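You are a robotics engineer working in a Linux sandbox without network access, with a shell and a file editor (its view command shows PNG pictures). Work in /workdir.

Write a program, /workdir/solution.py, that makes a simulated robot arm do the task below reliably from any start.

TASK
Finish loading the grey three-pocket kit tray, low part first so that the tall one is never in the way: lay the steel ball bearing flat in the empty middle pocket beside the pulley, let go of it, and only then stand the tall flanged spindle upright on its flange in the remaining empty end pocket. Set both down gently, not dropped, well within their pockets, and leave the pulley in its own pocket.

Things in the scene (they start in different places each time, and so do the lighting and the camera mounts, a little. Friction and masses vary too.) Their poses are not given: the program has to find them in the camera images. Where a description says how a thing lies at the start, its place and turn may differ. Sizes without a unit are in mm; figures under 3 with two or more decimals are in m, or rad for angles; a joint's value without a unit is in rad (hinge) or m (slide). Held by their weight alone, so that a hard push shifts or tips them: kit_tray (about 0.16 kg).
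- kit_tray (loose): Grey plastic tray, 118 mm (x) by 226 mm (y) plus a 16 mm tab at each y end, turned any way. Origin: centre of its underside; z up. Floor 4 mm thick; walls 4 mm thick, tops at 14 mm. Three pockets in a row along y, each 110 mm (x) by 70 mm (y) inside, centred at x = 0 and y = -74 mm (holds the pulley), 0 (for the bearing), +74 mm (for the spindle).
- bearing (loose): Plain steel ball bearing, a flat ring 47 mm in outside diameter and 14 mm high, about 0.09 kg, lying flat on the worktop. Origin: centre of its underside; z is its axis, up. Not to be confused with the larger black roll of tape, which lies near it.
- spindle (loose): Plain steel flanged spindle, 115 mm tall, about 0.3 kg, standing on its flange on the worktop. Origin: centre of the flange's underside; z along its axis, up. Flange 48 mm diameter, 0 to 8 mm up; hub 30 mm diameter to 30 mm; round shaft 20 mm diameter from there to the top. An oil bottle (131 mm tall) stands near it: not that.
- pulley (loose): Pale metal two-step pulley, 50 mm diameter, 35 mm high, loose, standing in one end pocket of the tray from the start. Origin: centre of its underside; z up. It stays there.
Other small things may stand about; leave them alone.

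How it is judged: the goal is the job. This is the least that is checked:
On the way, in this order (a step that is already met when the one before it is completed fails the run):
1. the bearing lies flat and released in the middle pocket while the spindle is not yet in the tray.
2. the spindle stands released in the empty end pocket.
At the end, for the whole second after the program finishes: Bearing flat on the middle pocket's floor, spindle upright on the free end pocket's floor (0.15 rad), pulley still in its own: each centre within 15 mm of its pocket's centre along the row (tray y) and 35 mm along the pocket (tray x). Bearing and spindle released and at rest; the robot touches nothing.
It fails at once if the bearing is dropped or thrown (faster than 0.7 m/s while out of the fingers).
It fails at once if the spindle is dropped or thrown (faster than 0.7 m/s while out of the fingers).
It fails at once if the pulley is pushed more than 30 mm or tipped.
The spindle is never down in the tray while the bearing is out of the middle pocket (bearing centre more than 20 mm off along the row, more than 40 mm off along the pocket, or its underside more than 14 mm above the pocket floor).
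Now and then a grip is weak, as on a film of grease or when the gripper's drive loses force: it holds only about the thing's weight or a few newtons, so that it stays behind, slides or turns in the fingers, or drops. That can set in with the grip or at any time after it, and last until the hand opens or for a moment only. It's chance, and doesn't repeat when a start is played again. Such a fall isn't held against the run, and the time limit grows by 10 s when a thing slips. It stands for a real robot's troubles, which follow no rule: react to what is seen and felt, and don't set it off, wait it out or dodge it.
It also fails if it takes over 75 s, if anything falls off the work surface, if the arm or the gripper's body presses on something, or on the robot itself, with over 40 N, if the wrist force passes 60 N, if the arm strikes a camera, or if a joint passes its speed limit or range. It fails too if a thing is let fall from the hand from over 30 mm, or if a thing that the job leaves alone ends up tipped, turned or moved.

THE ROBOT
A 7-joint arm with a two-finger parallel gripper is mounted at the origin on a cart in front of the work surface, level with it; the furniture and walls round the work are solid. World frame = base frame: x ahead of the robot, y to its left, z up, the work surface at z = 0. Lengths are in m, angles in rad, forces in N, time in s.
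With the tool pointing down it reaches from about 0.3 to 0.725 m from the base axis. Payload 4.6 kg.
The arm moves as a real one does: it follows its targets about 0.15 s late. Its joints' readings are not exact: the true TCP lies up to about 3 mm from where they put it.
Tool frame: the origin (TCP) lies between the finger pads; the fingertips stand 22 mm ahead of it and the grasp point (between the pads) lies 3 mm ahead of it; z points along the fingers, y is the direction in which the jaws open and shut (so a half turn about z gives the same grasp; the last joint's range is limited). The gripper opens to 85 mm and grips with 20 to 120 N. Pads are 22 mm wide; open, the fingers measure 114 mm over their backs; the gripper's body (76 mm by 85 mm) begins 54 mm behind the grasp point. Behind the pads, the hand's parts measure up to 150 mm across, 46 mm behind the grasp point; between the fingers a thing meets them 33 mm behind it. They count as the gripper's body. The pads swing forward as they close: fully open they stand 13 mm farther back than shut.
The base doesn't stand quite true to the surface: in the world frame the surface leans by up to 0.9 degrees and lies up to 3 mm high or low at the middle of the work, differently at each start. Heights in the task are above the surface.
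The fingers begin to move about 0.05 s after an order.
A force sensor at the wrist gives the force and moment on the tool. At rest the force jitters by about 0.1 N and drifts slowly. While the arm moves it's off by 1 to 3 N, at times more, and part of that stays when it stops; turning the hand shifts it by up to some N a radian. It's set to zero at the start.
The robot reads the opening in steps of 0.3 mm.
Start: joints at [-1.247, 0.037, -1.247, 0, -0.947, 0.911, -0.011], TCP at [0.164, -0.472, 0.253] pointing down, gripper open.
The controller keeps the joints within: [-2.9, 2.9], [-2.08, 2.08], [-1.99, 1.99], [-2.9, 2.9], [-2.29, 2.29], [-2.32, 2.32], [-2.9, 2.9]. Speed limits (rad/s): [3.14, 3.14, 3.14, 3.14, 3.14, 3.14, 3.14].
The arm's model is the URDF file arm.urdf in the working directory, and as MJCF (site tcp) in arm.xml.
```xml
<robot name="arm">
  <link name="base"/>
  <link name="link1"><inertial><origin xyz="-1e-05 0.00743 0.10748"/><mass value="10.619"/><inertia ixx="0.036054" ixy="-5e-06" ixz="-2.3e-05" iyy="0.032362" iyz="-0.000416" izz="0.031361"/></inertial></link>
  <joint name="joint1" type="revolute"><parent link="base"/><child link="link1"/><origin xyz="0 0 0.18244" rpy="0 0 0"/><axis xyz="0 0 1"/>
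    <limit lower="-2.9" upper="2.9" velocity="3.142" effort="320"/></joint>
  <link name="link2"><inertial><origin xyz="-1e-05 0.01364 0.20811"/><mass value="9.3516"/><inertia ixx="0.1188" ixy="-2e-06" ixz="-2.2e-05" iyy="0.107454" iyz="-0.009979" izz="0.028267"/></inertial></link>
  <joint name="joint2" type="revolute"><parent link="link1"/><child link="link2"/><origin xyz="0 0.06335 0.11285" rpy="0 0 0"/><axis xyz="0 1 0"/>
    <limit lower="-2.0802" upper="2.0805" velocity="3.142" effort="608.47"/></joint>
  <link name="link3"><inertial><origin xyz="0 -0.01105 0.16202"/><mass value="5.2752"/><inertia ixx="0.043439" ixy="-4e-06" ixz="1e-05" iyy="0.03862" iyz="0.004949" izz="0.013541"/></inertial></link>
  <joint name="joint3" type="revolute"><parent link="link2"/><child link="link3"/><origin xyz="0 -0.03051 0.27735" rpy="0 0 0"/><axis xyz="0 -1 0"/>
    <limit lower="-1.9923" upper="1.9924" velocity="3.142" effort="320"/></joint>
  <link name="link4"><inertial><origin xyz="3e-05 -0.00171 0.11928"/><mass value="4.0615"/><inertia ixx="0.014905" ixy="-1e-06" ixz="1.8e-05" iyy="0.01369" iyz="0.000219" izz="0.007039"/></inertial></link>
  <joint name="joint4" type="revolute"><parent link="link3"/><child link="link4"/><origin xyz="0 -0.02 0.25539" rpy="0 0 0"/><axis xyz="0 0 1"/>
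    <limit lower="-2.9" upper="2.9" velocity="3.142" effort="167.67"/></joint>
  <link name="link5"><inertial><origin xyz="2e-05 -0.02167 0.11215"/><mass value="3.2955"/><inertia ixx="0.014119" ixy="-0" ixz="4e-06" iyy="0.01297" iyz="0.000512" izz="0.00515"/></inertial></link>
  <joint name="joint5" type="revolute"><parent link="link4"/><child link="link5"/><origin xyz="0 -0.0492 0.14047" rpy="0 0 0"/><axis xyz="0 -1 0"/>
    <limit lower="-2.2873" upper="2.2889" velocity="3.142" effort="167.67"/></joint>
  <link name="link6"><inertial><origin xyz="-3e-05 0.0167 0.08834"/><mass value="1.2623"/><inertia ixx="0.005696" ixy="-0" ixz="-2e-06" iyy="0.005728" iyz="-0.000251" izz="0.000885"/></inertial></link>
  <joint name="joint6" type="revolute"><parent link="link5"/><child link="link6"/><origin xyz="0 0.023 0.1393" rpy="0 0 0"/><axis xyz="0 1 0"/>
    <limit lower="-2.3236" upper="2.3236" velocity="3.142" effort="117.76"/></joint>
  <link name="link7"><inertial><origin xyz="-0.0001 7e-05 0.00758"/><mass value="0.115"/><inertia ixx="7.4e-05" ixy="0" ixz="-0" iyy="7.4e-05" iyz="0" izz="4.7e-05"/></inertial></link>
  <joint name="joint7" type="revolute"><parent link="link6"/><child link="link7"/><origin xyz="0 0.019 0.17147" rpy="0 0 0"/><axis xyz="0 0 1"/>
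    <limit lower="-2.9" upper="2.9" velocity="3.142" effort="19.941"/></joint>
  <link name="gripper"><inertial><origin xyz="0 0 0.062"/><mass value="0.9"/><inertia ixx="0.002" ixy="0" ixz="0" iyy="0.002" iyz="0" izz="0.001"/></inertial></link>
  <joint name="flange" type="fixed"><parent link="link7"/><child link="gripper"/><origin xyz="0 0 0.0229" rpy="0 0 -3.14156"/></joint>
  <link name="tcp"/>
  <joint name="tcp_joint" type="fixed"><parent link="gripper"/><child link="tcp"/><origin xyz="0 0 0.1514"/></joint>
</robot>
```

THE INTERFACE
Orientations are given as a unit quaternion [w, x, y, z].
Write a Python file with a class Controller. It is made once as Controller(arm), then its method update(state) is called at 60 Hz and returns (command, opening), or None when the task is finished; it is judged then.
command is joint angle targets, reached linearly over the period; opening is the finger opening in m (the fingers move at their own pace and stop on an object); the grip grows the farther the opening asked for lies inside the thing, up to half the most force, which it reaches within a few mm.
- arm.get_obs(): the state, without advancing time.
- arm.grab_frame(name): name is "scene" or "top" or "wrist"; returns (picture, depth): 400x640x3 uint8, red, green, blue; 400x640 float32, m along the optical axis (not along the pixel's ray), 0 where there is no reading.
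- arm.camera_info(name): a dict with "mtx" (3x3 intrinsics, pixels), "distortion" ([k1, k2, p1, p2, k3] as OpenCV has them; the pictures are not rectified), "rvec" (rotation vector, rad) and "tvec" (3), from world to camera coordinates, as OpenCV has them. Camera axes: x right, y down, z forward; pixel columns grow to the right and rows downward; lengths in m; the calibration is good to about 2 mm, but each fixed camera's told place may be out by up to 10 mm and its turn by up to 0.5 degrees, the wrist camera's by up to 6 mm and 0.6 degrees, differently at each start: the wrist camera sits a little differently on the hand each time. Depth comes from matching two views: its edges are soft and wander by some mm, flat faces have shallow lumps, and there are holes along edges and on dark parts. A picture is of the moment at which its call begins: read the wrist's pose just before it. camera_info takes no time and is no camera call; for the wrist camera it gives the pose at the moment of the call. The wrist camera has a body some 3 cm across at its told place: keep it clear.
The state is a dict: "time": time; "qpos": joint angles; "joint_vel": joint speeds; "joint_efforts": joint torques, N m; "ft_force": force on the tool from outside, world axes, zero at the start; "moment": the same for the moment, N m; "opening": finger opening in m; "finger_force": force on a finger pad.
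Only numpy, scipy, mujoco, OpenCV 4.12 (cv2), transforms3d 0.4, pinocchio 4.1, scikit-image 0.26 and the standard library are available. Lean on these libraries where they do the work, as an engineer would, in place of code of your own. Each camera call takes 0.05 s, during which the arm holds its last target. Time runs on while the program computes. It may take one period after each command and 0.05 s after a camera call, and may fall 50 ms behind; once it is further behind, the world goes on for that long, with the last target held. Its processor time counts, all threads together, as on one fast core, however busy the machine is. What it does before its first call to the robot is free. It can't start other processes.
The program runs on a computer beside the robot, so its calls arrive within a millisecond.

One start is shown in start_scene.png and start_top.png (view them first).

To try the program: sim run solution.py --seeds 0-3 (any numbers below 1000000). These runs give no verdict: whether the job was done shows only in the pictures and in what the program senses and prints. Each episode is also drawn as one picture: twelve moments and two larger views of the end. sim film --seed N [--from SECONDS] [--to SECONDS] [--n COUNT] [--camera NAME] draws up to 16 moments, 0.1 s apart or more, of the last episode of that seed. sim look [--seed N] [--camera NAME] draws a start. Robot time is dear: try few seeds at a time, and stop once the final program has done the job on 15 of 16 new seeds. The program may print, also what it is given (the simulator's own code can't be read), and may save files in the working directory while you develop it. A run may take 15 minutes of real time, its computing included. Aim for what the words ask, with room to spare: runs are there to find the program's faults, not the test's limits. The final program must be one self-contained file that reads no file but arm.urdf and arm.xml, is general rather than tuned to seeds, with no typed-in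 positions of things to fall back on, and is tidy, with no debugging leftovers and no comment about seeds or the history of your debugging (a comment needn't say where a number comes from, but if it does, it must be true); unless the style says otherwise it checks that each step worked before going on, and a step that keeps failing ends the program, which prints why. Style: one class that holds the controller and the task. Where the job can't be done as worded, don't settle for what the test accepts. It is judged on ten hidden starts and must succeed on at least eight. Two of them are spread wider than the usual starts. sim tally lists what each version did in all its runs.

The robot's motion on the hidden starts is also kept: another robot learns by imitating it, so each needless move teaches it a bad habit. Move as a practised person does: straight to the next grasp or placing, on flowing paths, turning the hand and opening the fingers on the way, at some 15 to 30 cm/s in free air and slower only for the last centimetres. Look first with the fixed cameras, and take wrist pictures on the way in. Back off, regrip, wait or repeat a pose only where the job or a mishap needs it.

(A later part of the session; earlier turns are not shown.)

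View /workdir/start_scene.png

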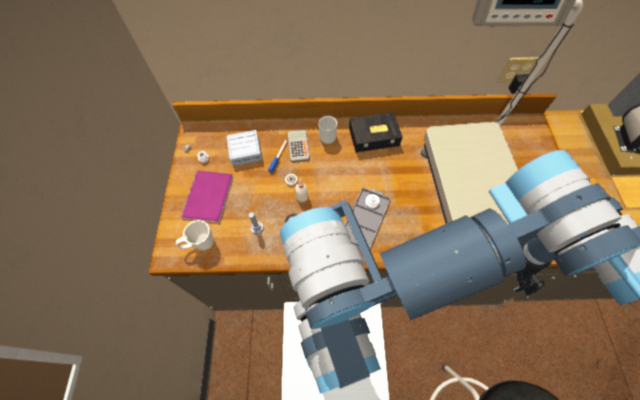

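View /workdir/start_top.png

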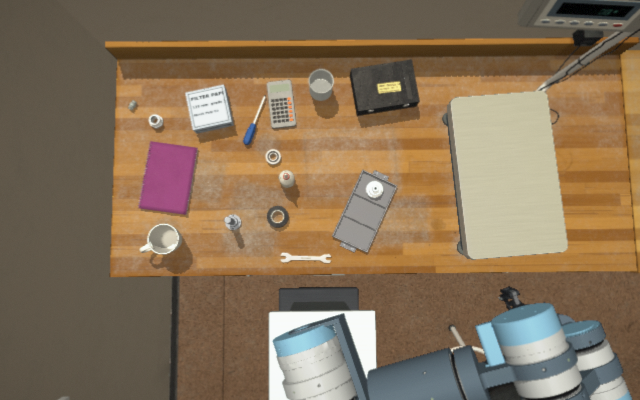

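```bash
cd /workdir; cp solution.py v1.py; cat > solution.py <<'E'
"""Load the kit tray: the bearing into the middle pocket, then the spindle into the free end pocket.

The overhead camera finds the parts and maps the clutter.  The wrist camera, calibrated on the
finger pads, corrects each goal on the way in, watches the part in the hand and checks each placing.
A hand pose is [x, y, z, yaw, tilt]: yaw is the heading of the tool's x axis, and tilt is a turn
about the jaw axis, zero when pointing down.  Steps of the task are generators that yield once per
control period.
"""
import itertools
from types import SimpleNamespace

import cv2
import mujoco
import numpy as np
from scipy import ndimage, optimize
from scipy.spatial.transform import Rotation

PERIOD = 1 / 60
SHUTTER = 0.05                          # time a camera call takes
LAG = 0.15                              # of the arm behind its targets
SPEED, ACCEL, BRAKE = 0.27, 0.9, 0.5
TURN_RATE = 1.5
TOUCH_SPEED, TOUCH_GAP = 0.009, 0.002   # a part is lowered the last bit by feel
TOUCH_FORCE, BUMP_FORCE = 3.0, 13.0
SQUEEZE = 0.002                         # opening asked for inside a part: a moderate grip
MARGIN = 0.02                           # room wanted round the hand in free air
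REACH = 0.78
TRIES = 5
UP = np.array([0.0, 0.0, 1.0])

TRAY_HALF = np.array([0.059, 0.113])
TRAY_WALL, TRAY_FLOOR, POCKET_PITCH = 0.014, 0.004, 0.074
BOTTLE_HEIGHT = 0.131

# Round things are stacks of (inner radius, outer radius, bottom, top).
BEARING = [(0.010, 0.0235, 0.0, 0.014)]
SPINDLE = [(0.0, 0.024, 0.0, 0.008), (0.0, 0.015, 0.008, 0.030), (0.0, 0.010, 0.030, 0.115)]
PULLEY = [(0.0, 0.025, 0.0, 0.035)]
BOTTLE = [(0.0, 0.024, 0.0, 0.1), (0.0, 0.008, 0.1, BOTTLE_HEIGHT)]

# Edges of a fully open finger's pad that the wrist camera sees, in the tool frame, in mm.
PAD_EDGES = [((-7, 42.7, 9), (7, 42.7, 9)), ((-11, 42.7, 5), (-11, 42.7, -9)),
             ((10.7, 44.2, 6), (10.7, 44.2, -25)), ((8.9, 43.7, 9), (8.9, 48.7, 9))]


class Controller:
    def __init__(self, arm):
        cv2.setNumThreads(1)
        self.arm = arm
        self.model = mujoco.MjModel.from_xml_path("arm.xml")
        self.data = mujoco.MjData(self.model)
        self.rays = {}                  # per camera, each pixel's ray
        self.mount = np.eye(4)          # correction of the wrist camera's told pose, in the tool frame
        # grip: height of the TCP over the part's underside; clear: lift that frees the fingers of it;
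        # may_lean: tilt from which it still settles flat when let go.
        self.bearing = SimpleNamespace(name="bearing", shape=BEARING, pocket=0, width=0.047, grip=0.022,
                                       clear=0.02, may_lean=0.9)
        self.spindle = SimpleNamespace(name="spindle", shape=SPINDLE, pocket=1, width=0.020, grip=0.095,
                                       clear=0.042, may_lean=0.0)
        self.hold = None                # the part in the hand, with its place and axis in the tool frame
        self.script = self.run()

    def update(self, state):
        self.state = state
        try:
            next(self.script)
        except StopIteration:
            return None
        except RuntimeError as reason:
            print(f"Stopped: {reason}.")
            return None
        return self.joints.copy(), self.opening

    def note(self, *what):
        pass

    # ------------------------------------------------------------------ the task

    def run(self):
        self.joints, self.opening = np.array(self.state["qpos"]), 0.085
        self.pose = self.measured_pose()
        self.calibrate_wrist()
        self.survey()
        self.opening = self.bearing.width + 0.022
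        yield
        tries = {"bearing": 0, "spindle": 0}
        while not (self.bearing.loaded and self.spindle.loaded):
            part = self.spindle if self.bearing.loaded else self.bearing
            tries[part.name] += 1
            if tries[part.name] > TRIES:
                raise RuntimeError(f"the {part.name} is not in its pocket after {TRIES} tries")
            if part.lost:
                yield from self.search(part)
            elif (yield from self.pick(part)):
                yield from self.deliver(part)
                if self.spindle.loaded:
                    yield from self.withdraw()
        print("Done: the bearing and the spindle are in their pockets.")

    def pick(self, part):
        """Go to a part and grip it.  On the way out of the tray, check the bearing just laid there."""
        grasp, self.put_yaw = self.choose_grasp(part)
        offset = grasp[:3] - self.grasp_point(part)

        def goal():
            return np.r_[self.grasp_point(part) + offset, grasp[3:]]

        leaving = part is self.spindle and not self.bearing.checked
        self.opening = max(self.opening, part.width + 0.022)
        path = self.plan(grasp, part, rise=self.bearing.clear * leaving, drop=part.clear + 0.01)
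        length = self.schedule(path)[2][0]
        looks = [(to_go, lambda view: self.see_part(view, part)) for to_go in (0.2, 0.14, 0.08)]
        if leaving:
            looks.append((length - 0.035, lambda view: not self.check_pocket(view, self.bearing)))
        if self.tray_plane is None:
            looks.append((self.best_view_of(self.tray, path), self.see_tray))
        looks.append((0.055, None if part.seen else lambda view: self.see_part(view, part) or not part.seen))
        gently = 0.016 if self.over_tray(part.place) else 0.0
        if (yield from self.follow(path, goal, looks, gently=gently)):
            part.lost = self.bearing.loaded or part is self.bearing
            print(f"The way to the {part.name} was broken off.")
            return False

        yield from self.settle(0.002)
        self.opening = part.width - SQUEEZE
        until = self.state["time"] + 1.0
        while self.state["time"] < until and self.state["finger_force"] < 8:
            yield
        yield from self.pause(0.08)
        self.note("grip", self.state["opening"] * 1e3, self.state["finger_force"], self.state["ft_force"])
        if abs(self.state["opening"] - part.width) > 0.004 or self.state["opening"] < self.opening + 0.0005:
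            print(f"The fingers did not close on the {part.name}.")
            yield from self.release(part)
            part.lost = True
            return False
        turn = self.attitude(self.pose)
        self.hold = SimpleNamespace(part=part, place=(part.place - self.tcp()) @ turn * [1, 0, 1],
                                    axis=part.axis @ turn)
        return True

    def deliver(self, part):
        """Carry the part in the hand to its pocket, set it down and let go."""
        picked_at, put_back = part.place.copy(), False
        rise = part.clear if abs(self.pose[4]) < 0.2 else 0.06

        def goal():
            if put_back:
                return self.put_pose(picked_at, self.pose[3])
            xy = self.pocket(part.pocket)
            plane = np.zeros(3) if self.tray_plane is None else self.tray_plane
            return self.put_pose(np.r_[xy, plane @ np.r_[xy, 1] + TRAY_FLOOR], self.put_yaw)

        def watch(view):
            self.see_tray(view)
            return self.slipped(view)

        for _ in range(TRIES):
            path = self.plan(goal(), part, rise, drop=0.022)
            length = self.schedule(path)[2][0]
            looks = [(length - 0.022, self.slipped), (0.11, watch),
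                     (0.06, lambda view: watch(view) or self.tray_plane is None), (0.022, self.slipped)]
            if length > 0.3:
                looks.append((length / 2 + 0.04, self.slipped))
            looks = [look for look in looks if 0 < look[0] < length]
            if not (yield from self.follow(path, goal, looks, end_speed=TOUCH_SPEED)):
                if (yield from self.touch_down()):
                    break
            yield from self.settle(0.002)
            view = self.picture("wrist")
            self.slipped(view)
            if self.hold is None:
                print(f"The {part.name} has slipped out of the fingers.")
                part.lost = True
                part.place = np.r_[self.pose[:2], picked_at[2]]
                self.opening = part.width + 0.022
                yield from self.pause(0.25)
                return
            self.see_tray(view)
            place, axis = self.held_at(view.tcp, view.turn)
            if self.lowest(part, place, axis) - self.support(view, place) < 0.003:
                break
            print(f"The {part.name} has shifted in the fingers.")
            put_back = np.linalg.norm(place[:2] - picked_at[:2]) < 0.015 and abs(self.pose[4]) < 0.2
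            rise = 0.0
        else:
            raise RuntimeError(f"the {part.name} could not be set down")
        part.place, part.axis = self.held_at(self.tcp(), self.attitude(self.pose))
        part.loaded = np.linalg.norm(part.place[:2] - self.pocket(part.pocket)) < 0.012
        part.lost, part.checked = not part.loaded, False
        yield from self.release(part)

    def touch_down(self):
        """Lower the load until it is felt to rest on something; False if it never is."""
        free = self.state["ft_force"][2]
        for i in range(round((TOUCH_GAP + 0.004) / (TOUCH_SPEED * PERIOD))):
            self.command(self.pose - [0, 0, TOUCH_SPEED * PERIOD, 0, 0])
            yield
            push = self.state["ft_force"][2] - free
            if push > TOUCH_FORCE:
                self.note("touch", i, push)
                self.command(np.r_[self.pose[:2], self.tcp()[2], self.pose[3:]])
                return True
            free += 0.1 * push
        return False

    def release(self, part):
        self.hold, self.opening = None, part.width + 0.014
        until = self.state["time"] + 1.0
        while self.state["time"] < until and self.state["opening"] < self.opening - 0.005:
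            yield

    def withdraw(self):
        """Lift the hand off the spindle and check the loaded tray."""
        yield from self.follow(np.linspace(self.pose, self.pose + [0, 0, self.spindle.clear + 0.03, 0, 0], 40))
        yield from self.settle(0.003)
        self.check_pocket(self.picture("wrist"), self.spindle)

    def search(self, part):
        """Rise and look for a part that is not where it should be."""
        print(f"Looking for the {part.name}.")
        ahead = np.array([np.cos(self.pose[3]), np.sin(self.pose[3])])
        centre = part.place[:2].copy()
        above = self.pose.copy()
        above[2] = max(above[2], part.grip + part.clear + 0.05)
        yield from self.follow(np.linspace(self.pose, above, 40))
        self.opening = part.width + 0.03
        for back in (None, 0.04, 0.17, -0.09):
            if back is not None:
                xy = centre - back * ahead
                xy *= np.clip(np.linalg.norm(xy), 0.36, 0.68) / np.linalg.norm(xy)
                yield from self.follow(self.plan(np.r_[xy, 0.23, self.pose[3], 0], part, rise=0.0, drop=0.0))
            yield from self.settle(0.002)
            for _ in range(8):          # it may still be rolling or rocking
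                before = part.place
                view = self.picture("wrist")
                self.see_tray(view)
                if not self.find_near(view, part, centre):
                    break
                if np.linalg.norm(part.place - before) < 0.002:
                    part.lost, part.seen, part.checked = False, True, True
                    part.loaded = self.in_pocket(view, part)
                    return
                yield from self.pause(0.15)
        raise RuntimeError(f"the {part.name} cannot be found")

    # ------------------------------------------------------------------ grasps and placings

    @staticmethod
    def lean(axis):
        return np.arccos(np.clip(axis[2], -1, 1))

    def grasp_point(self, part):
        """The point on a part's axis that the fingers go for."""
        if part is self.bearing:
            return part.place + 0.007 * part.axis
        return part.place + part.axis * (part.grip if self.lean(part.axis) < 0.7 else 0.062)

    def grasp_poses(self, part):
        """Hand poses that grip a part as it lies, also when it leans or has fallen over."""
        point, lean = self.grasp_point(part), self.lean(part.axis)
        if part is self.bearing:
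            point = point + [0, 0, part.grip - 0.007]
        if lean < 0.1:
            return np.array([np.r_[point, self.pose[3] + turn, 0] for turn in np.arange(-4.5, 4.5, 0.1)])
        tilts = [0.0] if part is self.bearing else [lean] if lean < 0.7 else [0.45, 0.6, 0.8, 1.0]
        floor = self.lowest(part, part.place, part.axis) + 0.003
        poses = []
        for half_turns, tilt in itertools.product(range(-2, 3), tilts):
            pose = np.r_[point, np.arctan2(part.axis[1], part.axis[0]) + np.pi * half_turns,
                         tilt if half_turns % 2 else -tilt]
            too_low = floor + 0.022 * np.cos(tilt) + 0.011 * np.sin(tilt) - point[2]
            if part is self.spindle and too_low > 0:    # keep the fingertips off the worktop
                pose[:3] -= self.attitude(pose)[:, 2] * too_low / np.cos(tilt)
            poses.append(pose)
        return np.array(poses)

    def put_pose(self, spot, yaw, hold=None):
        """The hand pose that has the load just above a spot, as upright as it needs to be."""
        hold = hold or self.hold
        lean = np.arctan2(hold.axis[0], -hold.axis[2])
        pose = np.r_[0, 0, 0, yaw, np.sign(lean) * max(abs(lean) - hold.part.may_lean, 0)]
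        place, axis = self.attitude(pose) @ hold.place, self.attitude(pose) @ hold.axis
        pose[:2] = spot[:2] - (place + 0.007 * axis)[:2]
        pose[2] = spot[2] + TOUCH_GAP - self.lowest(hold.part, place, axis)
        return pose

    def held_at(self, tcp, turn):
        return tcp + turn @ self.hold.place, turn @ self.hold.axis

    @staticmethod
    def lowest(part, place, axis):
        return place[2] + min(z * axis[2] - r * np.hypot(axis[0], axis[1]) for _, r, *ends in part.shape for z in ends)

    def pose_costs(self, poses, boxes, columns):
        """How bad each pose is: too near other things, or the last joint too far round."""
        twist = abs(poses[:, 3] - np.arctan2(poses[:, 1], poses[:, 0]))
        squeeze = np.maximum(0.025 - self.clearance(poses, boxes, columns), 0) / 0.025
        return 12 * squeeze ** 2 + 0.1 * twist + 100 * (twist > 2.6)

    def choose_grasp(self, part):
        """A grasp pose and a yaw for setting the part down, with room to spare and little turning."""
        columns = self.obstacles(part)
        grasps = self.grasp_poses(part)
        cost = self.pose_costs(grasps, self.hand_boxes(part.width + 0.022), columns)
        cost += 0.3 * abs(grasps[:, 3] - self.pose[3])
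        if part is self.bearing:        # the fingers go into the pocket, so the jaws lie along it
            skew = np.tile([-0.4, -0.2, 0, 0.2, 0.4], 7)
            yaws = self.tray[2] + np.pi * (np.repeat(np.arange(-4, 3), 5) + 0.5) + skew
        else:
            skew, yaws = 0, self.pose[3] + np.arange(-4.5, 4.5, 0.1)
        spot, columns = np.r_[self.pocket(part.pocket), TRAY_FLOOR], columns[columns[:, 2] > TRAY_WALL]
        boxes = self.hand_boxes(part.width + 0.014)
        if self.lean(part.axis) < 0.1:
            puts = np.array([np.r_[spot + part.grip * UP, yaw, 0] for yaw in yaws])
            cost = cost[:, None] + self.pose_costs(puts, boxes, columns) + 3 * abs(skew) + 0.5 * abs(grasps[:, 3:4] - yaws)
            grasp, put = np.unravel_index(cost.argmin(), cost.shape)
            return grasps[grasp], yaws[put]

        options = []                    # a tilted hand cannot reach everywhere
        for grasp, grasp_cost in zip(grasps, cost):
            joints = self.reach(self.pose, grasp, self.joints) if grasp_cost < 100 else None
            if joints is not None:
                turn = self.attitude(grasp)
                hold = SimpleNamespace(part=part, place=(part.place - grasp[:3]) @ turn, axis=part.axis @ turn)
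                puts = np.array([self.put_pose(spot, yaw, hold) for yaw in yaws])
                costs = self.pose_costs(puts, boxes, columns) + 3 * abs(skew) + 0.5 * abs(grasp[3] - yaws)
                costs += grasp_cost + 2 * (grasp[4] ** 2 + puts[:, 4] ** 2)
                options += [(c, grasp, put, joints) for c, put in zip(costs[::2], puts[::2]) if c < 100]
        for _, grasp, put, joints in sorted(options, key=lambda option: option[0]):
            if self.reach(grasp, put, joints) is not None:
                return grasp, put[3]
        raise RuntimeError(f"the {part.name} lies where the hand cannot set it upright")

    # ------------------------------------------------------------------ paths

    def obstacles(self, without):
        """Columns (x, y, top) of the clutter, the tray, the pulley and the parts, leaving one part out."""
        walls = np.array([(x, y) for x in (-0.057, 0.057) for y in np.linspace(-0.111, 0.111, 19)]
                         + [(x, y) for x in np.linspace(-0.048, 0.048, 9) for y in (-0.111, -0.037, 0.037, 0.111)])
        columns = [self.clutter, np.c_[self.from_tray(walls), np.full(len(walls), TRAY_WALL)],
                   self.columns_of(self.from_tray(self.pulley), PULLEY) + TRAY_FLOOR * UP]
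        columns += [self.columns_of(part.place, part.shape) for part in (self.bearing, self.spindle)
                    if part is not without]
        return np.concatenate(columns)

    @staticmethod
    def columns_of(xy, shape):
        angle = np.linspace(0, 2 * np.pi, 12, endpoint=False)
        return np.concatenate([np.c_[xy[0] + r * np.cos(angle), xy[1] + r * np.sin(angle), np.full(12, top)]
                               for _, r, _, top in shape])

    def hand_boxes(self, opening):
        """Fingertips, fingers, linkage, body, camera, wrist and load as boxes (x0, x1, half width,
        front z) in the tool frame, each reaching back up the arm."""
        boxes = [(-0.012, 0.012, opening / 2 + 0.012, 0.022), (-0.016, 0.016, opening / 2 + 0.022, -0.01),
                 (-0.02, 0.02, 0.064 + 0.13 * opening, -0.03), (-0.04, 0.04, 0.044, -0.05),
                 (0.04, 0.092, 0.036, -0.1), (-0.065, 0.065, 0.065, -0.15)]
        if self.hold:
            x, _, z = self.hold.place
            radius = self.hold.part.shape[0][1]
            boxes.append((x - radius, x + radius, radius, z + radius * abs(self.hold.axis[0])))
        return np.array(boxes, np.float32)

    def clearance(self, poses, boxes, columns):
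        """Distance from the hand to the nearest column, for each pose."""
        within = 0.13
        if abs(poses[:, 4]).max() > 0.2:    # a tilted hand reaches wider and may meet a column's side
            within = 0.3
            columns = np.concatenate([columns[columns[:, 2] > z] - z * UP for z in (0, 0.03, 0.06, 0.09)])
        offset = columns[None].astype(np.float32) - poses[:, None, :3].astype(np.float32)
        index, column = np.nonzero((offset[..., 0] ** 2 + offset[..., 1] ** 2 < within ** 2) & (offset[..., 2] > -0.14))
        local = np.einsum("ni,nij->jn", offset[index, column], self.attitude(poses).astype(np.float32)[index])
        x0, x1, half, front = boxes.T[..., None]
        gaps = (np.maximum(np.maximum(x0 - local[0], local[0] - x1), 0) ** 2
                + np.maximum(abs(local[1]) - half, 0) ** 2 + np.maximum(local[2] - front, 0) ** 2)
        nearest = np.full(len(poses), 0.04 ** 2, np.float32)
        np.minimum.at(nearest, index, gaps.min(0))
        return np.sqrt(nearest)

    @staticmethod
    def arc(start, goal, rise, drop, corner, bulge, count):
        """Straight up by `rise`, round a corner, across with a sideways bulge, round a corner, and
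        straight down by `drop`.  The hand turns on the way across."""
        span = max(np.linalg.norm(goal[:2] - start[:2]), 1e-6)
        a, b = np.array([0, start[2] + rise]), np.array([span, goal[2] + drop])
        top_a, top_b = a + [0, corner if rise else 0], b + [0, corner if drop else 0]
        leg = (top_b - top_a) * min(0.5, 2 * corner / np.linalg.norm(top_b - top_a + 1e-9))
        u = np.linspace(0, 1, count, endpoint=False)[:, None]
        over = np.concatenate([(1 - u) ** 2 * a + 2 * u * (1 - u) * top_a + u * u * (top_a + leg),
                               np.linspace(top_a + leg, top_b - leg, 2 * count, endpoint=False),
                               (1 - u) ** 2 * (top_b - leg) + 2 * u * (1 - u) * top_b + u * u * b, [b]])
        done = np.r_[0, np.cumsum(np.linalg.norm(np.diff(over, axis=0), axis=1) + 1e-9)][:, None]
        done, across = done / done[-1], over[:, :1] / span
        side = np.array([start[1] - goal[1], goal[0] - start[0]]) / max(span, 0.1)
        path = np.c_[start[:2] + across * (goal - start)[:2] + 4 * bulge * across * (1 - across) * side, over[:, 1],
                     start[3:] + done * done * (3 - 2 * done) * (goal - start)[3:]]
        return np.concatenate([np.linspace(start, path[0], count, endpoint=False), path,
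                               np.linspace(path[-1], goal, count + 1)[1:]])

    def plan(self, goal, part, rise, drop):
        """The shortest arc to the goal that keeps the hand and its load clear of everything."""
        start = self.pose
        span = np.linalg.norm(goal[:2] - start[:2])
        if span < 0.004 and not rise and abs(goal - start)[3:].max() < 0.1:
            return np.linspace(start, goal, 60)
        boxes, columns = self.hand_boxes(self.opening), self.obstacles(part)
        line = np.linspace(start[:2], goal[:2], 8)
        columns = columns[np.linalg.norm(columns[:, None, :2] - line, axis=2).min(1) < 0.24]
        extra = (0, 0.02, 0.04, 0.065, 0.09, 0.12)
        corner = np.clip(0.1 * span, min(0.025, 0.5 * span + 0.005), 0.08)
        shapes = [(rise + up, drop + down, corner * wide, bulge) for up in extra for down in extra
                  for wide in (1, 1.7) for bulge in (0, -0.04, 0.04, -0.08, 0.08, -0.12, 0.12)]
        climb = 2.5 if self.hold else 1     # a load is better carried round things than over them
        shapes.sort(key=lambda s: climb * (s[0] + s[1] + s[2]) + 1.2 * abs(s[3]))
        at_ends = self.clearance(np.array([start, goal]), boxes, columns) - 0.002
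        best, best_shape, tight = -np.inf, None, []
        for shape in shapes:
            path = self.arc(start, goal, *shape, 7)
            radius = np.linalg.norm(path[:, :2], axis=1)
            if shape[3] and (radius.min() < 0.33 or radius.max() > 0.72):
                continue
            from_ends = np.linalg.norm(path[:, None, :2] - [start[:2], goal[:2]], axis=2)
            wanted = np.minimum(MARGIN, (at_ends + 0.25 * from_ends).min(1))
            if tight and (self.clearance(path[tight], boxes, columns) - wanted[tight]).min() <= best:
                continue
            spare = self.clearance(path, boxes, columns) - wanted
            tight = tight[-2:] + [spare.argmin()]
            if spare.min() > best:
                best, best_shape = spare.min(), shape
            if best >= 0:
                break
        self.note("plan", np.round(best_shape, 3), round(best, 4), at_ends)
        return self.arc(start, goal, *best_shape, 40)

    @staticmethod
    def schedule(path, end_speed=0.0, gently=0.0):
        """Drop repeated poses; give each of the rest its time and the distance still to go.
        The last stretch, `gently` long, is taken slowly enough to stop on a touch."""
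        def lengths(poses):
            step = np.diff(poses, axis=0)
            return np.maximum(np.linalg.norm(step[:, :3], axis=1), np.linalg.norm(step[:, 3:], axis=1) * SPEED / TURN_RATE)

        path = path[np.r_[True, lengths(path) > 1e-7]]
        if len(path) < 3:
            return path[-1:], np.zeros(1), np.zeros(1)
        step = lengths(path)
        bend = np.linalg.norm(np.diff(np.diff(path[:, :3], axis=0) / step[:, None], axis=0), axis=1)
        bend /= (step[1:] + step[:-1]) / 2
        to_go = np.r_[np.cumsum(step[::-1])[::-1], 0]
        speed = np.r_[0, np.minimum(SPEED, np.sqrt(1.5 / (bend + 1e-9))), end_speed]
        speed[to_go < gently] = np.minimum(speed[to_go < gently], 2 * TOUCH_SPEED)
        for i in range(len(step)):
            speed[i + 1] = min(speed[i + 1], np.sqrt(speed[i] ** 2 + 2 * ACCEL * step[i]))
        for i in reversed(range(len(step))):
            brake = BRAKE * min(1, 0.2 + to_go[i] / 0.025)
            speed[i] = min(speed[i], np.sqrt(speed[i + 1] ** 2 + 2 * brake * step[i]))
        return path, np.r_[0, np.cumsum(2 * step / (speed[1:] + speed[:-1]))], to_go

    def best_view_of(self, xy, path):
        """The distance to go at which a place is nearest the middle of the wrist picture."""
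        path, _, to_go = self.schedule(path)
        local = np.einsum("ni,nij->nj", xy[:2] - path[:, :2], self.attitude(path)[:, :2, :2])
        return to_go[np.argmin(np.hypot(local[:, 0] - 0.05, 0.4 * local[:, 1]) + (path[:, 2] < 0.12))]

    # ------------------------------------------------------------------ moving

    def follow(self, path, goal=None, looks=(), end_speed=0.0, gently=0.0):
        """Run along a path without stopping; True if it had to be broken off.

        goal: gives the latest end pose, which the path is eased towards.
        looks: pairs of a distance to go and a function of the wrist view, true to break off.
        """
        path, times, to_go = self.schedule(path, end_speed, gently)
        looks = sorted((look for look in looks if look[1]), key=lambda look: -look[0])
        clock, step, pace, broken, unloaded = 0.0, PERIOD, 1.0, False, False
        shift, rate = np.zeros(5), np.zeros(5)
        while clock < times[-1] and pace > 0:
            looking = bool(looks) and not broken and np.interp(clock - LAG, times, to_go) < looks[0][0]
            step += looking * SHUTTER / 2       # the target held for a picture is that of its middle
            clock += step * pace
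            if goal and not broken:
                rate += step * (49 * (goal() - path[-1] - shift) - 14 * rate)
                shift += step * rate
            self.command(shift + [np.interp(clock, times, values) for values in path.T], step)
            yield
            step = PERIOD + looking * SHUTTER / 2
            force = np.linalg.norm(self.state["ft_force"])
            if force > BUMP_FORCE and (unloaded or force > 3 * BUMP_FORCE):
                print(f"Met something with {force:.0f} N.")
                self.joints, self.pose = np.array(self.state["qpos"]), self.measured_pose(self.pose[3])
                yield
                return True
            unloaded |= force < BUMP_FORCE / 2
            if looking:
                broken = bool(looks.pop(0)[1](self.picture("wrist")))
            broken |= bool(self.hold) and self.state["opening"] < self.opening + 0.0005
            pace -= broken * PERIOD / 0.12
        return broken

    def command(self, pose, duration=PERIOD):
        self.pose = np.array(pose, float)
        change = self.inverse(self.pose, self.joints) - self.joints
        self.joints = self.joints + change / max(1, abs(change).max() / (2.4 * duration))

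    def pause(self, seconds):
        until = self.state["time"] + seconds
        while self.state["time"] < until:
            yield

    def settle(self, within):
        until = self.state["time"] + 0.6
        while np.linalg.norm(self.tcp() - self.pose[:3]) > within and self.state["time"] < until:
            yield

    # ------------------------------------------------------------------ kinematics

    def forward(self, joints):
        self.data.qpos[:] = joints
        mujoco.mj_kinematics(self.model, self.data)
        return self.data.site_xpos[0].copy(), self.data.site_xmat[0].reshape(3, 3).copy()

    def tcp(self):
        return self.forward(self.state["qpos"])[0]

    def measured_pose(self, near_yaw=0.0):
        tcp, turn = self.forward(self.state["qpos"])
        yaw = np.unwrap([near_yaw, np.arctan2(turn[0, 1], -turn[1, 1])])[1]
        return np.r_[tcp, yaw, np.arctan2(turn[2, 0], -turn[2, 2])]

    @staticmethod
    def attitude(pose):
        """Rotation matrix of a hand pose, or the matrices of several."""
        angles = np.stack([pose[..., 3], np.full_like(pose[..., 3], np.pi), pose[..., 4]], -1)
        return Rotation.from_euler("ZXY", angles).as_matrix()

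    def inverse(self, pose, joints):
        """Joint angles near `joints` that reach `pose`; joints near a limit are moved least."""
        limit = self.model.jnt_range[:, 1]
        wanted = self.attitude(pose)
        jac = np.zeros((6, 7))
        for _ in range(3):
            place, turn = self.forward(joints)
            mujoco.mj_comPos(self.model, self.data)
            mujoco.mj_jacSite(self.model, self.data, jac[:3], jac[3:], 0)
            error = np.r_[pose[:3] - place, cv2.Rodrigues(wanted @ turn.T)[0].ravel()]
            ease = np.clip((limit - abs(joints)) / 0.6, 0.02, 1) ** 2 * [1, 1, 1, 0.3, 1, 1, 1]
            step = ease * (jac.T @ np.linalg.solve(jac * ease @ jac.T + 1e-6 * np.eye(6), error))
            joints = np.clip(joints + step / max(1, abs(step).max() / 0.3), 0.04 - limit, limit - 0.04)
        return joints

    def reach(self, start, goal, joints):
        """The joint angles after moving between two poses, or None if the arm cannot do so easily."""
        for pose in self.arc(start, goal, 0.06 * (start[2] < 0.1), 0.05, 0.03, 0.0, 8):
            before, joints = joints, self.inverse(pose, joints)
            if (np.linalg.norm(self.forward(joints)[0] - pose[:3]) > 0.002 or abs(joints - before).max() > 0.6
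                    or (abs(joints) > self.model.jnt_range[:, 1] - [0.3, 0.3, 0.05, 0.3, 0.3, 0.3, 0.15]).any()):
                return None
        return joints

    # ------------------------------------------------------------------ cameras

    def picture(self, name):
        tcp, turn = self.forward(self.arm.get_obs()["qpos"])
        info = self.arm.camera_info(name)
        return self.make_view(name, info, *self.arm.grab_frame(name), tcp, turn)

    def make_view(self, name, info, colour, depth, tcp, turn):
        """A picture with each pixel's point in the world, height over the worktop and greyness."""
        if name not in self.rays:
            pixels = np.mgrid[:depth.shape[0], :depth.shape[1]][::-1].reshape(2, -1).T.astype(np.float32)
            flat = cv2.undistortPoints(pixels[:, None].copy(), info["mtx"], info["distortion"])
            self.rays[name] = np.dstack([flat.reshape(*depth.shape, 2), np.ones_like(depth)])
        axes = cv2.Rodrigues(np.asarray(info["rvec"], float))[0].T
        eye = -axes @ info["tvec"]
        if name == "wrist":
            eye = tcp + turn @ (self.mount[:3, :3] @ turn.T @ (eye - tcp) + self.mount[:3, 3])
            axes = turn @ self.mount[:3, :3] @ turn.T @ axes
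        points = cv2.transform(self.rays[name] * cv2.merge([depth] * 3), np.c_[axes, eye])
        red, green, blue = cv2.split(colour)
        bright = cv2.max(cv2.max(red, green), blue).astype(np.float32)
        view = SimpleNamespace(axes=axes, eye=eye, mtx=info["mtx"], k1=info["distortion"][0], tcp=tcp, turn=turn,
                               depth=depth, valid=depth > 0, points=points, bright=bright,
                               grey=cv2.min(cv2.min(red, green), blue) / (bright + 1))
        a, b, c = view.plane = self.fit_worktop(view)
        view.height = cv2.transform(points, np.array([[-a, -b, 1, -c]])) * view.valid
        return view

    @staticmethod
    def fit_worktop(view):
        """(a, b, c) of the worktop z = ax + by + c, from the wood-coloured points."""
        points = view.points[::7, ::7][view.valid[::7, ::7] & (view.grey[::7, ::7] < 0.6)].astype(float)
        points = points[(abs(points[:, 2]) < 0.04) & (np.hypot(points[:, 0], points[:, 1]) < REACH)]
        if len(points) < 100:
            return np.zeros(3)
        design = np.c_[points[:, :2], np.ones(len(points))]
        plane = np.array([0, 0, np.quantile(points[:, 2], 0.4)])
        for _ in range(5):
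            miss = abs(design @ plane - points[:, 2])
            near = miss < 2.5 * np.median(miss) + 1e-4
            plane = np.linalg.lstsq(design[near], points[near, 2], rcond=None)[0]
        return plane

    @staticmethod
    def project(view, points):
        seen = cv2.transform(points.reshape(1, -1, 3).astype(np.float32), np.c_[view.axes.T, -view.eye @ view.axes])
        x, y, z = (channel.reshape(points.shape[:-1]) for channel in cv2.split(seen))
        x, y = x / z, y / z
        scale = float(view.mtx[0, 0]) * (1 + float(view.k1) * (x * x + y * y))
        return x * scale + float(view.mtx[0, 2]), y * scale + float(view.mtx[1, 2])

    @staticmethod
    def sample(image, pixels, method=cv2.INTER_LINEAR):
        return cv2.remap(image, *pixels, method, borderValue=np.nan)

    @staticmethod
    def shifts(*spans):
        """All combinations of offsets, each given as (half range, step)."""
        axes = [np.arange(-round(half / step), round(half / step) + 1) * step for half, step in spans]
        return np.stack(np.meshgrid(*axes, indexing="ij"), -1).reshape(-1, len(spans))

    def calibrate_wrist(self):
        """Find how the wrist camera really sits on the hand from the outline of the open pads."""
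        view = self.picture("wrist")
        edges = np.array(PAD_EDGES) * 1e-3
        edges = np.concatenate([edges, edges * [1, -1, 1]])
        points = np.concatenate([np.linspace(a, b, 12) for a, b in edges])
        ends = np.array(self.project(view, view.tcp + edges @ view.turn.T))
        along = np.repeat(ends[..., 1] - ends[..., 0], 12, axis=1)
        along /= np.linalg.norm(along, axis=0)

        def sharpness(world_points, slope):
            pixels = self.project(view, world_points)
            across = self.sample(slope[0], pixels) * along[0] - self.sample(slope[1], pixels) * along[1]
            return np.sqrt(abs(across)).mean(-1)

        def placed(x):      # x: shift in mm, and turn about the tool axis in 0.01 rad
            turn = Rotation.from_rotvec([0, 0, 0.01 * x[3]]).as_matrix()
            return view.tcp + (points @ turn.T + x[:3] * 1e-3) @ view.turn.T

        coarse, fine = (np.gradient(cv2.GaussianBlur(np.log(view.bright + 10), (0, 0), blur)) for blur in (1.5, 1.0))
        tries = self.shifts((8, 0.8), (8, 0.8), (7, 2.3))
        moves = np.einsum("ij,nj->ni", view.turn, tries * 1e-3)
        start = np.r_[tries[sharpness(placed(np.zeros(4)) + moves[:, None], coarse).argmax()], 0]
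        best = optimize.minimize(lambda x: -sharpness(placed(x)[None], fine)[0], start, method="Nelder-Mead",
                                 options={"initial_simplex": start + np.eye(5, 4) * 0.7, "xatol": 0.05}).x
        seen = np.eye(4)
        seen[:3, :3] = Rotation.from_rotvec([0, 0, 0.01 * best[3]]).as_matrix()
        seen[:3, 3] = best[:3] * 1e-3
        self.mount = np.linalg.inv(seen)

    # ------------------------------------------------------------------ the tray's frame

    def to_tray(self, points):
        c, s = np.cos(self.tray[2]), np.sin(self.tray[2])
        return (points[..., :2] - self.tray[:2]) @ np.array([[c, -s], [s, c]])

    def from_tray(self, xy):
        c, s = np.cos(self.tray[2]), np.sin(self.tray[2])
        return self.tray[:2] + xy @ np.array([[c, s], [-s, c]])

    def pocket(self, index):
        """Centre of pocket -1 (pulley), 0 (bearing) or 1 (spindle)."""
        return self.from_tray(np.array([0, index * POCKET_PITCH]))

    def over_tray(self, points):
        return (abs(self.to_tray(points)) < TRAY_HALF).all(-1)

    def support(self, view, place):
        """Height of the worktop or of the tray's floor under a place."""
        return view.plane @ np.r_[place[:2], 1] + TRAY_FLOOR * self.over_tray(place)

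    # ------------------------------------------------------------------ outlines: grey things on wood

    @staticmethod
    def depth_in(shape, radius, z):
        """Signed distance from a round thing's surface, negative inside."""
        distances = []
        for r0, r1, z0, z1 in shape:
            out, up = np.maximum(radius - r1, (r0 or -1) - radius), np.maximum(z - z1, z0 - z)
            distances.append(np.hypot(np.maximum(out, 0), np.maximum(up, 0)) + np.minimum(np.maximum(out, up), 0))
        return np.min(distances, axis=0)

    def outline(self, shape, eye):
        """Points on the outline of a round thing, or of the tray if shape is None, as seen from
        `eye`, and their outward normals, all in the thing's frame."""
        if shape is None:
            (half_x, half_y), points, normals = TRAY_HALF, [], []
            for side in (-1, 1):    # a wall that faces the camera is outlined by its foot
                points += [(side * half_x, y, TRAY_WALL * (side * eye[0] < half_x)) for y in np.linspace(-0.104, 0.104, 20)]
                points += [(s * x, side * half_y, TRAY_WALL * (side * eye[1] < half_y))
                           for s in (-1, 1) for x in np.linspace(0.034, 0.054, 8)]
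                normals += [(side, 0, 0)] * 20 + [(0, side, 0)] * 16
            return np.array(points), np.array(normals, float)
        angle = np.linspace(0, 2 * np.pi, 32, endpoint=False)
        ring = np.c_[np.cos(angle), np.sin(angle), np.zeros(32)]
        rims = [(r, z, sign) for r0, r1, *ends in shape for r, sign in ((r0, -1), (r1, 1)) if r for z in ends]
        points = np.concatenate([ring * r + z * UP for r, z, _ in rims])
        normals = np.concatenate([ring * sign for _, _, sign in rims])
        ray = points + 0.001 * normals + np.arange(-0.12, 0.12, 0.003)[:, None, None] * eye / np.linalg.norm(eye)
        free = (self.depth_in(shape, np.hypot(ray[..., 0], ray[..., 1]), ray[..., 2]) > 0).all(0)
        return points[free], normals[free]

    def match(self, view, grey, shape, guess, spread, yaw_spread=0.0):
        """Fit an outline near guess = (x, y, yaw); returns the fit and a score up to 1."""
        best = np.array(guess, float)
        pixel = np.linalg.norm(view.eye - np.r_[best[:2], 0]) / view.mtx[0, 0]
        coarse = max(0.003, spread / 7)
        for half, step, yaw_half in ((spread, coarse, yaw_spread), (coarse, coarse / 4, yaw_spread / 3)):
            place = np.r_[best[:2], view.plane @ np.r_[best[:2], 1]]
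            points, normals = self.outline(shape, (view.eye - place) @ Rotation.from_euler("z", best[2]).as_matrix())
            gap = max(step, 1.3 * pixel) * normals
            moves = self.shifts((half, step), (half, step), (0, 1))
            results = []
            for yaw in np.unique(np.linspace(-yaw_half, yaw_half, 5)):
                turn = Rotation.from_euler("z", best[2] + yaw).as_matrix()
                inner, outer = (self.sample(grey, self.project(view, edge @ turn.T + place + moves[:, None]))
                                for edge in (points - gap, points + gap))
                contrast = np.tanh(5 * (inner - outer))
                total = np.nansum(contrast, 1)
                results.append((total.max(), best + moves[total.argmax()] + yaw * UP, contrast[total.argmax()]))
            _, best, contrast = max(results, key=lambda result: result[0])
        seen = np.isfinite(contrast)
        pinned = np.linalg.eigvalsh(normals[seen, :2].T @ normals[seen, :2])[0]     # in its loosest direction
        return best, float(contrast[seen].sum() / max(seen.sum(), 1) * min(1, pinned / 10))

    # ------------------------------------------------------------------ the overhead camera

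    def survey(self):
        """Find the tray, the parts and the clutter."""
        for _ in range(3):
            view = self.picture("top")
            grey = cv2.GaussianBlur(view.grey, (0, 0), 0.8)
            tall = self.tall_things(view)
            spindles = [(*self.match(view, grey, SPINDLE, np.r_[xy, 0], 0.015), width) for xy, width in tall]
            spindles = [(fit, score - 30 * max(width - 0.034, 0)) for fit, score, width in spindles]
            found = {"tray": self.find_tray(view, grey), "bearing": self.find_bearing(view, grey),
                     "spindle": max(spindles, key=lambda fit: fit[1], default=(None, 0))}
            self.note("survey", found)
            missing = [name for name, (_, score) in found.items() if score < 0.35]
            if not missing:
                break
        else:
            raise RuntimeError(f"the overhead camera does not see the {' or the '.join(missing)}")
        self.tray, self.tray_plane = found["tray"][0], None
        self.find_pulley(view)
        for part in (self.bearing, self.spindle):
            part.place, part.axis = np.r_[found[part.name][0][:2], 0], UP
            part.seen = part.lost = part.loaded = part.checked = False
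        self.clutter = self.map_clutter(view, tall)

    def plan_view(self, view, image, cell):
        """An image resampled on a grid over the worktop, and that grid's points."""
        x, y = np.meshgrid(np.arange(0.2, 0.9, cell), np.arange(-0.7, 0.7, cell), indexing="ij")
        grid = np.dstack([x, y, view.plane[0] * x + view.plane[1] * y + view.plane[2] + 0.01])
        return np.nan_to_num(self.sample(image, self.project(view, grid))), grid

    @staticmethod
    def mean_over(image, mask):
        return cv2.filter2D(image, -1, (mask / mask.sum()).astype(np.float32))

    def find_tray(self, view, grey):
        cell = 0.006
        low_grey, grid = self.plan_view(view, np.where(view.height < 0.045, np.minimum(grey, 0.8), 0.5), cell)
        x, y = self.shifts((0.138, cell), (0.138, cell)).T.reshape(2, 47, 47)
        near = np.hypot(grid[..., 0], grid[..., 1]) < REACH
        tries = []
        for yaw in np.arange(0, np.pi, np.pi / 30):
            c, s = np.cos(yaw), np.sin(yaw)
            beyond = np.maximum(abs(c * x + s * y) - TRAY_HALF[0], abs(c * y - s * x) - TRAY_HALF[1])
            score = near * (self.mean_over(low_grey, beyond < 0) - self.mean_over(low_grey, abs(beyond - 0.007) < 0.007))
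            tries.append((score.max(), np.r_[grid.reshape(-1, 3)[score.argmax(), :2], yaw]))
        return self.match(view, grey, None, max(tries, key=lambda t: t[0])[1], 0.009, 0.07)

    def find_pulley(self, view):
        """Turn the tray's frame so that the pulley, raised and pale, is in pocket -1."""
        cue = view.height / 0.02 + np.log(view.bright + 1) / 0.3
        ends = []
        for index in (-1, 1):
            xy = self.from_tray(self.shifts((0.048, 0.003), (0.027, 0.003)) + [0, index * POCKET_PITCH])
            cues = self.sample(cue, self.project(view, np.c_[xy, xy @ view.plane[:2] + view.plane[2] + 0.02][None]))
            cues = ndimage.uniform_filter(cues.reshape(33, 19), 13)[6:-6, 6:-6]
            ends.append((cues.max(), xy.reshape(33, 19, 2)[6:-6, 6:-6].reshape(-1, 2)[cues.argmax()]))
        self.note("pulley", ends[0][0] - ends[1][0])
        if ends[1][0] > ends[0][0]:
            self.tray[2] += np.pi
        self.pulley = self.to_tray(max(ends, key=lambda end: end[0])[1])

    def find_bearing(self, view, grey):
        cell = 0.003
        plan_grey, grid = self.plan_view(view, view.grey, cell)
        tall, _ = self.plan_view(view, (view.height > 0.045).astype(np.float32), cell)
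        radius = np.linalg.norm(self.shifts((0.033, cell), (0.033, cell)), axis=1).reshape(23, 23)
        hole, ring, surround = (self.mean_over(plan_grey, abs(radius - middle) < half)
                                for middle, half in ((0, 0.008), (0.017, 0.005), (0.029, 0.003)))
        score = ring - np.maximum(hole, surround)
        score[(cv2.blur(tall, (13, 13)) > 0.05) | (np.hypot(grid[..., 0], grid[..., 1]) > REACH)] = -1
        peaks = np.flatnonzero(score == cv2.dilate(score, np.ones((15, 15), np.uint8)))
        peaks = peaks[np.argsort(-score.flat[peaks])[:4]]
        fits = [self.match(view, grey, BEARING, np.r_[grid.reshape(-1, 3)[p, :2], 0], 0.003) for p in peaks]
        return max(fits, key=lambda fit: fit[1])

    def tall_things(self, view):
        """Centre and width of each slim, tall thing; such things show partly as holes in the depth."""
        raised = view.height > 0.045
        beside = cv2.dilate((view.height > 0.03).astype(np.uint8), np.ones((5, 5), np.uint8)) > 0
        labels, _ = ndimage.label(raised | (beside & ~view.valid))
        things = []
        for label, box in enumerate(ndimage.find_objects(labels), 1):
            blob = labels[box] == label
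            if 15 < blob.sum() < 350 and (view.height[box][blob].max() > 0.06 or view.valid[box][blob].mean() < 0.4):
                ray = self.rays["top"][box][blob].mean(0) @ view.axes.T
                distance = (view.plane[2] + 0.09 - view.eye[2]) / ray[2]
                xy = (view.eye + distance * ray)[:2]
                if np.linalg.norm(xy) < REACH and xy[0] > 0.28:
                    things.append((xy, 2 * np.sqrt(blob.sum() / np.pi) * distance / view.mtx[0, 0]))
        return things

    def map_clutter(self, view, tall):
        """Columns (x, y, top) of everything on the worktop that the job leaves alone.  Low things
        are lost in the depth's lumps and are told by their colour."""
        height = cv2.medianBlur(view.height, 3)
        unlike_wood = ((view.grey > 0.66) | (view.bright < 0.45 * np.median(view.bright))).astype(np.uint8)
        unlike_wood = cv2.morphologyEx(unlike_wood, cv2.MORPH_OPEN, np.ones((3, 3), np.uint8)) > 0
        keep = view.valid & (height > -0.03) & (height < 0.3) & ((height > 0.025) | unlike_wood)
        columns = np.c_[view.points[keep][:, :2], np.maximum(height[keep] + 0.005, 0.02)]
        keep = (np.linalg.norm(columns[:, :2], axis=1) < 0.9) & (columns[:, 0] > 0.28)
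        for part in (self.bearing, self.spindle):
            keep &= np.linalg.norm(columns[:, :2] - part.place[:2], axis=1) > 0.036
        keep &= (abs(self.to_tray(columns)) > TRAY_HALF + [0.008, 0.02]).any(1) | (columns[:, 2] > 0.06)
        columns = columns[keep]
        columns = columns[np.argsort(-columns[:, 2])]
        cells = np.round(columns[:, 0] / 0.008) * 1000 + np.round(columns[:, 1] / 0.008)
        bottles = [self.columns_of(xy, BOTTLE) for xy, width in tall
                   if width > 0.035 and np.linalg.norm(xy - self.spindle.place[:2]) > 0.03]
        return np.concatenate([columns[np.unique(cells, return_index=True)[1]]] + bottles)

    # ------------------------------------------------------------------ the wrist camera

    def shift_map(self, offset):
        """Move what only the overhead camera has seen by that camera's error."""
        offset = np.r_[offset[:2], 0]
        self.clutter = self.clutter + offset
        for part in (self.bearing, self.spindle):
            if not part.seen:
                part.place = part.place + offset

    def see_tray(self, view):
        grey = cv2.GaussianBlur(view.grey, (0, 0), 0.8)
        grey[cv2.dilate((view.height > 0.022).astype(np.uint8), np.ones((11, 11), np.uint8)) > 0] = np.nan
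        first = self.tray_plane is None
        fit, score = self.match(view, grey, None, self.tray, 0.035 if first else 0.012, 0.03)
        self.note("tray", score, (fit - self.tray) * 1e3, view.plane @ np.r_[fit[:2], 1] * 1e3)
        if score > 0.6:
            if first and not self.bearing.seen:
                self.shift_map(fit - self.tray)
            self.tray, self.tray_plane = fit, view.plane

    def loose_points(self, view, part, stride=3):
        """Points, and where they are in the thinned-out picture, that may belong to a part: not the
        worktop, the tray, the pulley, the other part or the hand."""
        raised = view.height[::stride, ::stride] > 0.005
        points, height = view.points[::stride, ::stride][raised].astype(float), view.height[::stride, ::stride][raised]
        in_tray = self.to_tray(points)
        x, y = abs(in_tray.T)
        wall = (x > 0.051) | (abs(y - 0.037) < 0.005) | (y > 0.105)
        keep = ~((x < 0.065) & (y < 0.135) & (height < np.where(wall, TRAY_WALL + 0.002, TRAY_FLOOR + 0.004)))
        keep &= (np.linalg.norm(in_tray - self.pulley, axis=1) > 0.029) | (height > 0.043)
        if part is self.spindle:
            keep &= (np.linalg.norm((points - self.bearing.place)[:, :2], axis=1) > 0.026) | (height > 0.021)
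        x, y, z = np.einsum("ni,ij->jn", points - view.tcp, view.turn)
        keep &= (z > 0.026) | ((z > -0.03) & (abs(y) < self.state["opening"] / 2 - 0.003))
        raised[raised] = keep
        return points[keep], raised

    def surface_gaps(self, part, points, place, axis):
        along = (points - place) @ axis
        return self.depth_in(part.shape, np.linalg.norm(points - place - along[:, None] * axis, axis=1), along)

    def fit_part(self, view, part, points, place, axis):
        """Fit a part's surface to points, starting from a guess.  Returns its place, its axis and a
        score: the share of its surface in sight that the depth picture confirms."""
        if len(points) < 25:
            return place, axis, 0.0
        points = points[::max(1, len(points) // 250)]
        sideways = np.linalg.svd(axis[None])[2][1:]
        middle = part.shape[-1][3] / 2

        def pose(x):
            new_axis = axis + x[3:] @ sideways * 20
            new_axis /= np.linalg.norm(new_axis)
            return place + middle * (axis - new_axis) + x[:3], new_axis

        x = np.zeros(5)
        for scale in (0.003, 0.0007):
            x = optimize.least_squares(lambda x: self.surface_gaps(part, points, *pose(x)), x, loss="cauchy",
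                                       f_scale=scale, x_scale=0.003, max_nfev=12, xtol=1e-3, ftol=1e-3).x
        place, axis = pose(x)
        if part is self.bearing and axis[2] < 0:    # it is the same either way up
            place, axis = place + 2 * middle * axis, -axis
        return place, axis, self.confirmed(view, part, place, axis)

    def confirmed(self, view, part, place, axis):
        angle = np.linspace(0, 2 * np.pi, 24, endpoint=False)
        ring = np.c_[np.cos(angle), np.sin(angle)] @ np.linalg.svd(axis[None])[2][1:]
        patches = [(r1 * ring + z * axis, ring) for _, r1, z0, z1 in part.shape for z in np.arange(z0 + 0.005, z1, 0.015)]
        patches += [(r * ring + z * axis, np.tile(sign * axis, (24, 1))) for _, r1, z0, z1 in part.shape
                    for z, sign in ((z0, -1), (z1, 1)) for r in (r1 - 0.004, r1 - 0.007)]
        points, normals = (np.concatenate(column) for column in zip(*patches))
        outside = self.surface_gaps(part, points + 0.001 * normals, np.zeros(3), axis) > 0.0005
        sight = view.eye - place - points
        points = place + points[outside & ((sight * normals).sum(1) > 0.35 * np.linalg.norm(sight, axis=1))]
        if len(points) < 20:
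            return 0.0
        depth = self.sample(view.depth, self.project(view, points[None]), cv2.INTER_NEAREST)[0]
        beyond = np.where(depth > 0, depth - (points - view.eye) @ view.axes[:, 2], -1)
        agree, seen_through = (abs(beyond) < 0.004).sum(), (beyond > 0.004).sum()
        return agree / max(agree + seen_through, 0.6 * len(points))

    def take_fit(self, view, part, place, axis):
        """Record where a loose part lies; one that is nearly upright stands flat on what is under it."""
        if self.lean(axis) < 0.1:
            place = place + axis * part.shape[-1][3] / 2
            place, axis = np.r_[place[:2], self.support(view, place)], UP
        part.place, part.axis = place, axis

    def see_part(self, view, part):
        """Correct the place of a part that is being approached."""
        points, _ = self.loose_points(view, part)
        guess = part.place.copy()
        if not part.seen:
            guess[2] = self.support(view, guess)
        points = points[self.surface_gaps(part, points, guess, part.axis) < (0.008 if part.seen else 0.018)]
        place, axis, score = self.fit_part(view, part, points, guess, part.axis)
        self.note("see", part.name, score, (place - guess) * 1e3, axis)
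        if score > 0.7 and axis @ part.axis > 0.98:
            before, first = part.place, not part.seen
            self.take_fit(view, part, place, axis)
            part.seen = True
            if first:
                self.shift_map(part.place - before)

    def in_pocket(self, view, part):
        """Whether a part lies or stands flat on the floor of its pocket."""
        off = abs(self.to_tray(part.place) - [0, part.pocket * POCKET_PITCH])
        return bool(self.lean(part.axis) < 0.1 and (off < [0.033, 0.013]).all())

    def check_pocket(self, view, part):
        """Check a part that has been let go in its pocket; if it is not there, it is lost."""
        points, _ = self.loose_points(view, part)
        guess = np.r_[part.place[:2], self.support(view, part.place)]
        points = points[self.surface_gaps(part, points, guess, UP) < 0.01]
        place, axis, score = self.fit_part(view, part, points, guess, UP)
        if score > 0.7:
            self.take_fit(view, part, place, axis)
        self.note("check", part.name, score, (self.to_tray(place) - [0, part.pocket * POCKET_PITCH]) * 1e3, (place - guess) * 1e3, axis)
        part.loaded = score > 0.7 and self.in_pocket(view, part)
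        part.lost, part.checked = not part.loaded, True
        return part.loaded

    def slipped(self, view):
        """Whether the load has moved in the fingers; the hold is updated, or cleared if it is gone."""
        if self.hold is None:
            return True
        part = self.hold.part
        was, was_axis = self.held_at(view.tcp, view.turn)
        points, _ = self.loose_points(view, part)
        gaps = self.surface_gaps(part, points, was, was_axis)
        place, axis, score = self.fit_part(view, part, points[gaps < 0.005], was, was_axis)
        if score < 0.7:     # it may have slid far or swung about the jaw axis
            points = points[(gaps < 0.045) & (abs((points - view.tcp) @ view.turn[:, 1]) < 0.027)]
            pinch = view.tcp + 0.015 * view.turn[:, 2]
            swings = Rotation.from_rotvec(np.outer([0, -0.5, 0.5, -1.1, 1.1], view.turn[:, 1]))
            guesses = [(pinch + swing.apply(was - pinch), swing.apply(was_axis)) for swing in swings]
            guesses += [(was - slide * UP, was_axis) for slide in (0.4 * part.clear, 0.8 * part.clear)]
            place, axis, score = max((self.fit_part(view, part, points, *guess) for guess in guesses),
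                                     key=lambda fit: fit[2])
        self.note("held", score, (place - was) @ view.turn * 1e3, axis @ view.turn, self.state["finger_force"])
        if self.state["opening"] < self.opening + 0.0005:
            self.hold = None
        elif score > 0.6 and (np.linalg.norm(place - was) > 0.004 or axis @ was_axis < np.cos(0.08)):
            self.hold.place, self.hold.axis = (place - view.tcp) @ view.turn, axis @ view.turn
        else:
            return False
        return True

    def find_near(self, view, part, centre):
        """Look for a part, lying any way, among the steel-grey things round a place."""
        points, mask = self.loose_points(view, part, stride=2)
        grey = view.grey[::2, ::2][mask]
        labels = ndimage.label(mask)[0][mask]
        fits = []
        for label in np.flatnonzero(np.bincount(labels) > 60):
            blob = points[(labels == label) & (grey > 0.55)]
            if len(blob) < 60 or np.linalg.norm(blob.mean(0)[:2] - centre) > 0.3 or np.ptp(blob, axis=0).max() > 0.2:
                continue
            mean, (long, _, thin) = blob.mean(0), np.linalg.svd(blob - blob.mean(0), full_matrices=False)[2]
            if part is self.bearing:
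                guesses = [(mean - 0.012 * axis, axis) for axis in (UP, thin, -thin)]
            else:
                top = blob[blob[:, 2] > blob[:, 2].max() - 0.01].mean(0)
                guesses = [(top - 0.115 * UP, UP)] + [(mean - 0.05 * axis - 0.008 * UP, axis) for axis in (long, -long)]
            for guess in guesses:
                place, axis, score = self.fit_part(view, part, blob, *guess)
                explained = (abs(self.surface_gaps(part, blob, place, axis)) < 0.003).mean()
                if self.lowest(part, place, axis) > self.support(view, place) - 0.004:
                    fits.append((score * min(1, explained / 0.7), place, axis))
        score, place, axis = max(fits, key=lambda fit: fit[0], default=(0, None, None))
        self.note("find", score, place, axis, np.round(sorted(f[0] for f in fits)[::-1][:6], 2))
        if score > 0.7:
            self.take_fit(view, part, place, axis)
        return score > 0.7
E
cat > off.py <<'E'
from ld import *
import solution as S,time,copy
L,F=load(-1)
from types import SimpleNamespace as NS
c=S.Controller(None);c.note=lambda *w:print('   ',*[round(x,3) if isinstance(x,float) else x for x in w])
c.picture=lambda n:c.make_view(*F[0 if n=='wrist' else 1][1])
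import cProfile,pstats
pr=cProfile.Profile();pr.enable();c.calibrate_wrist();c.survey();pr.disable();pstats.Stats(pr).sort_stats('cumtime').print_stats(14)
T=np.array([l[0]['time'] for l in L])
for t,a,*_ in F[2:]:
    c.state=L[np.searchsorted(T,t)][0];c.opening=c.state['opening']-.002;t0=time.process_time();v=c.make_view(*a);t1=time.process_time();print(round(t,2))
    def hold(p):c.hold=NS(part=p,place=np.array([0,0,p.grip]),axis=np.array([0,0,-1.]))
    if t<4:c.see_tray(v)
    elif t<5:c.see_part(v,c.bearing)
    elif t<9:hold(c.bearing);c.slipped(v);c.see_tray(v)
    elif t<12:
        c.bearing.place=np.r_[c.pocket(0),0];c.check_pocket(v,c.bearing);c.see_part(v,c.spindle)
    elif t<16:hold(c.spindle);c.slipped(v);c.see_tray(v)
    else: c.spindle.place=np.r_[c.pocket(1),0];c.check_pocket(v,c.spindle);c.find_near(v,c.spindle,c.pocket(0));c.find_near(v,c.bearing,c.pocket(0))
    print('    ms',round((t1-t0)*1e3),round((time.process_time()-t1)*1e3))
E
OPENBLAS_NUM_THREADS=1 python off.py
```

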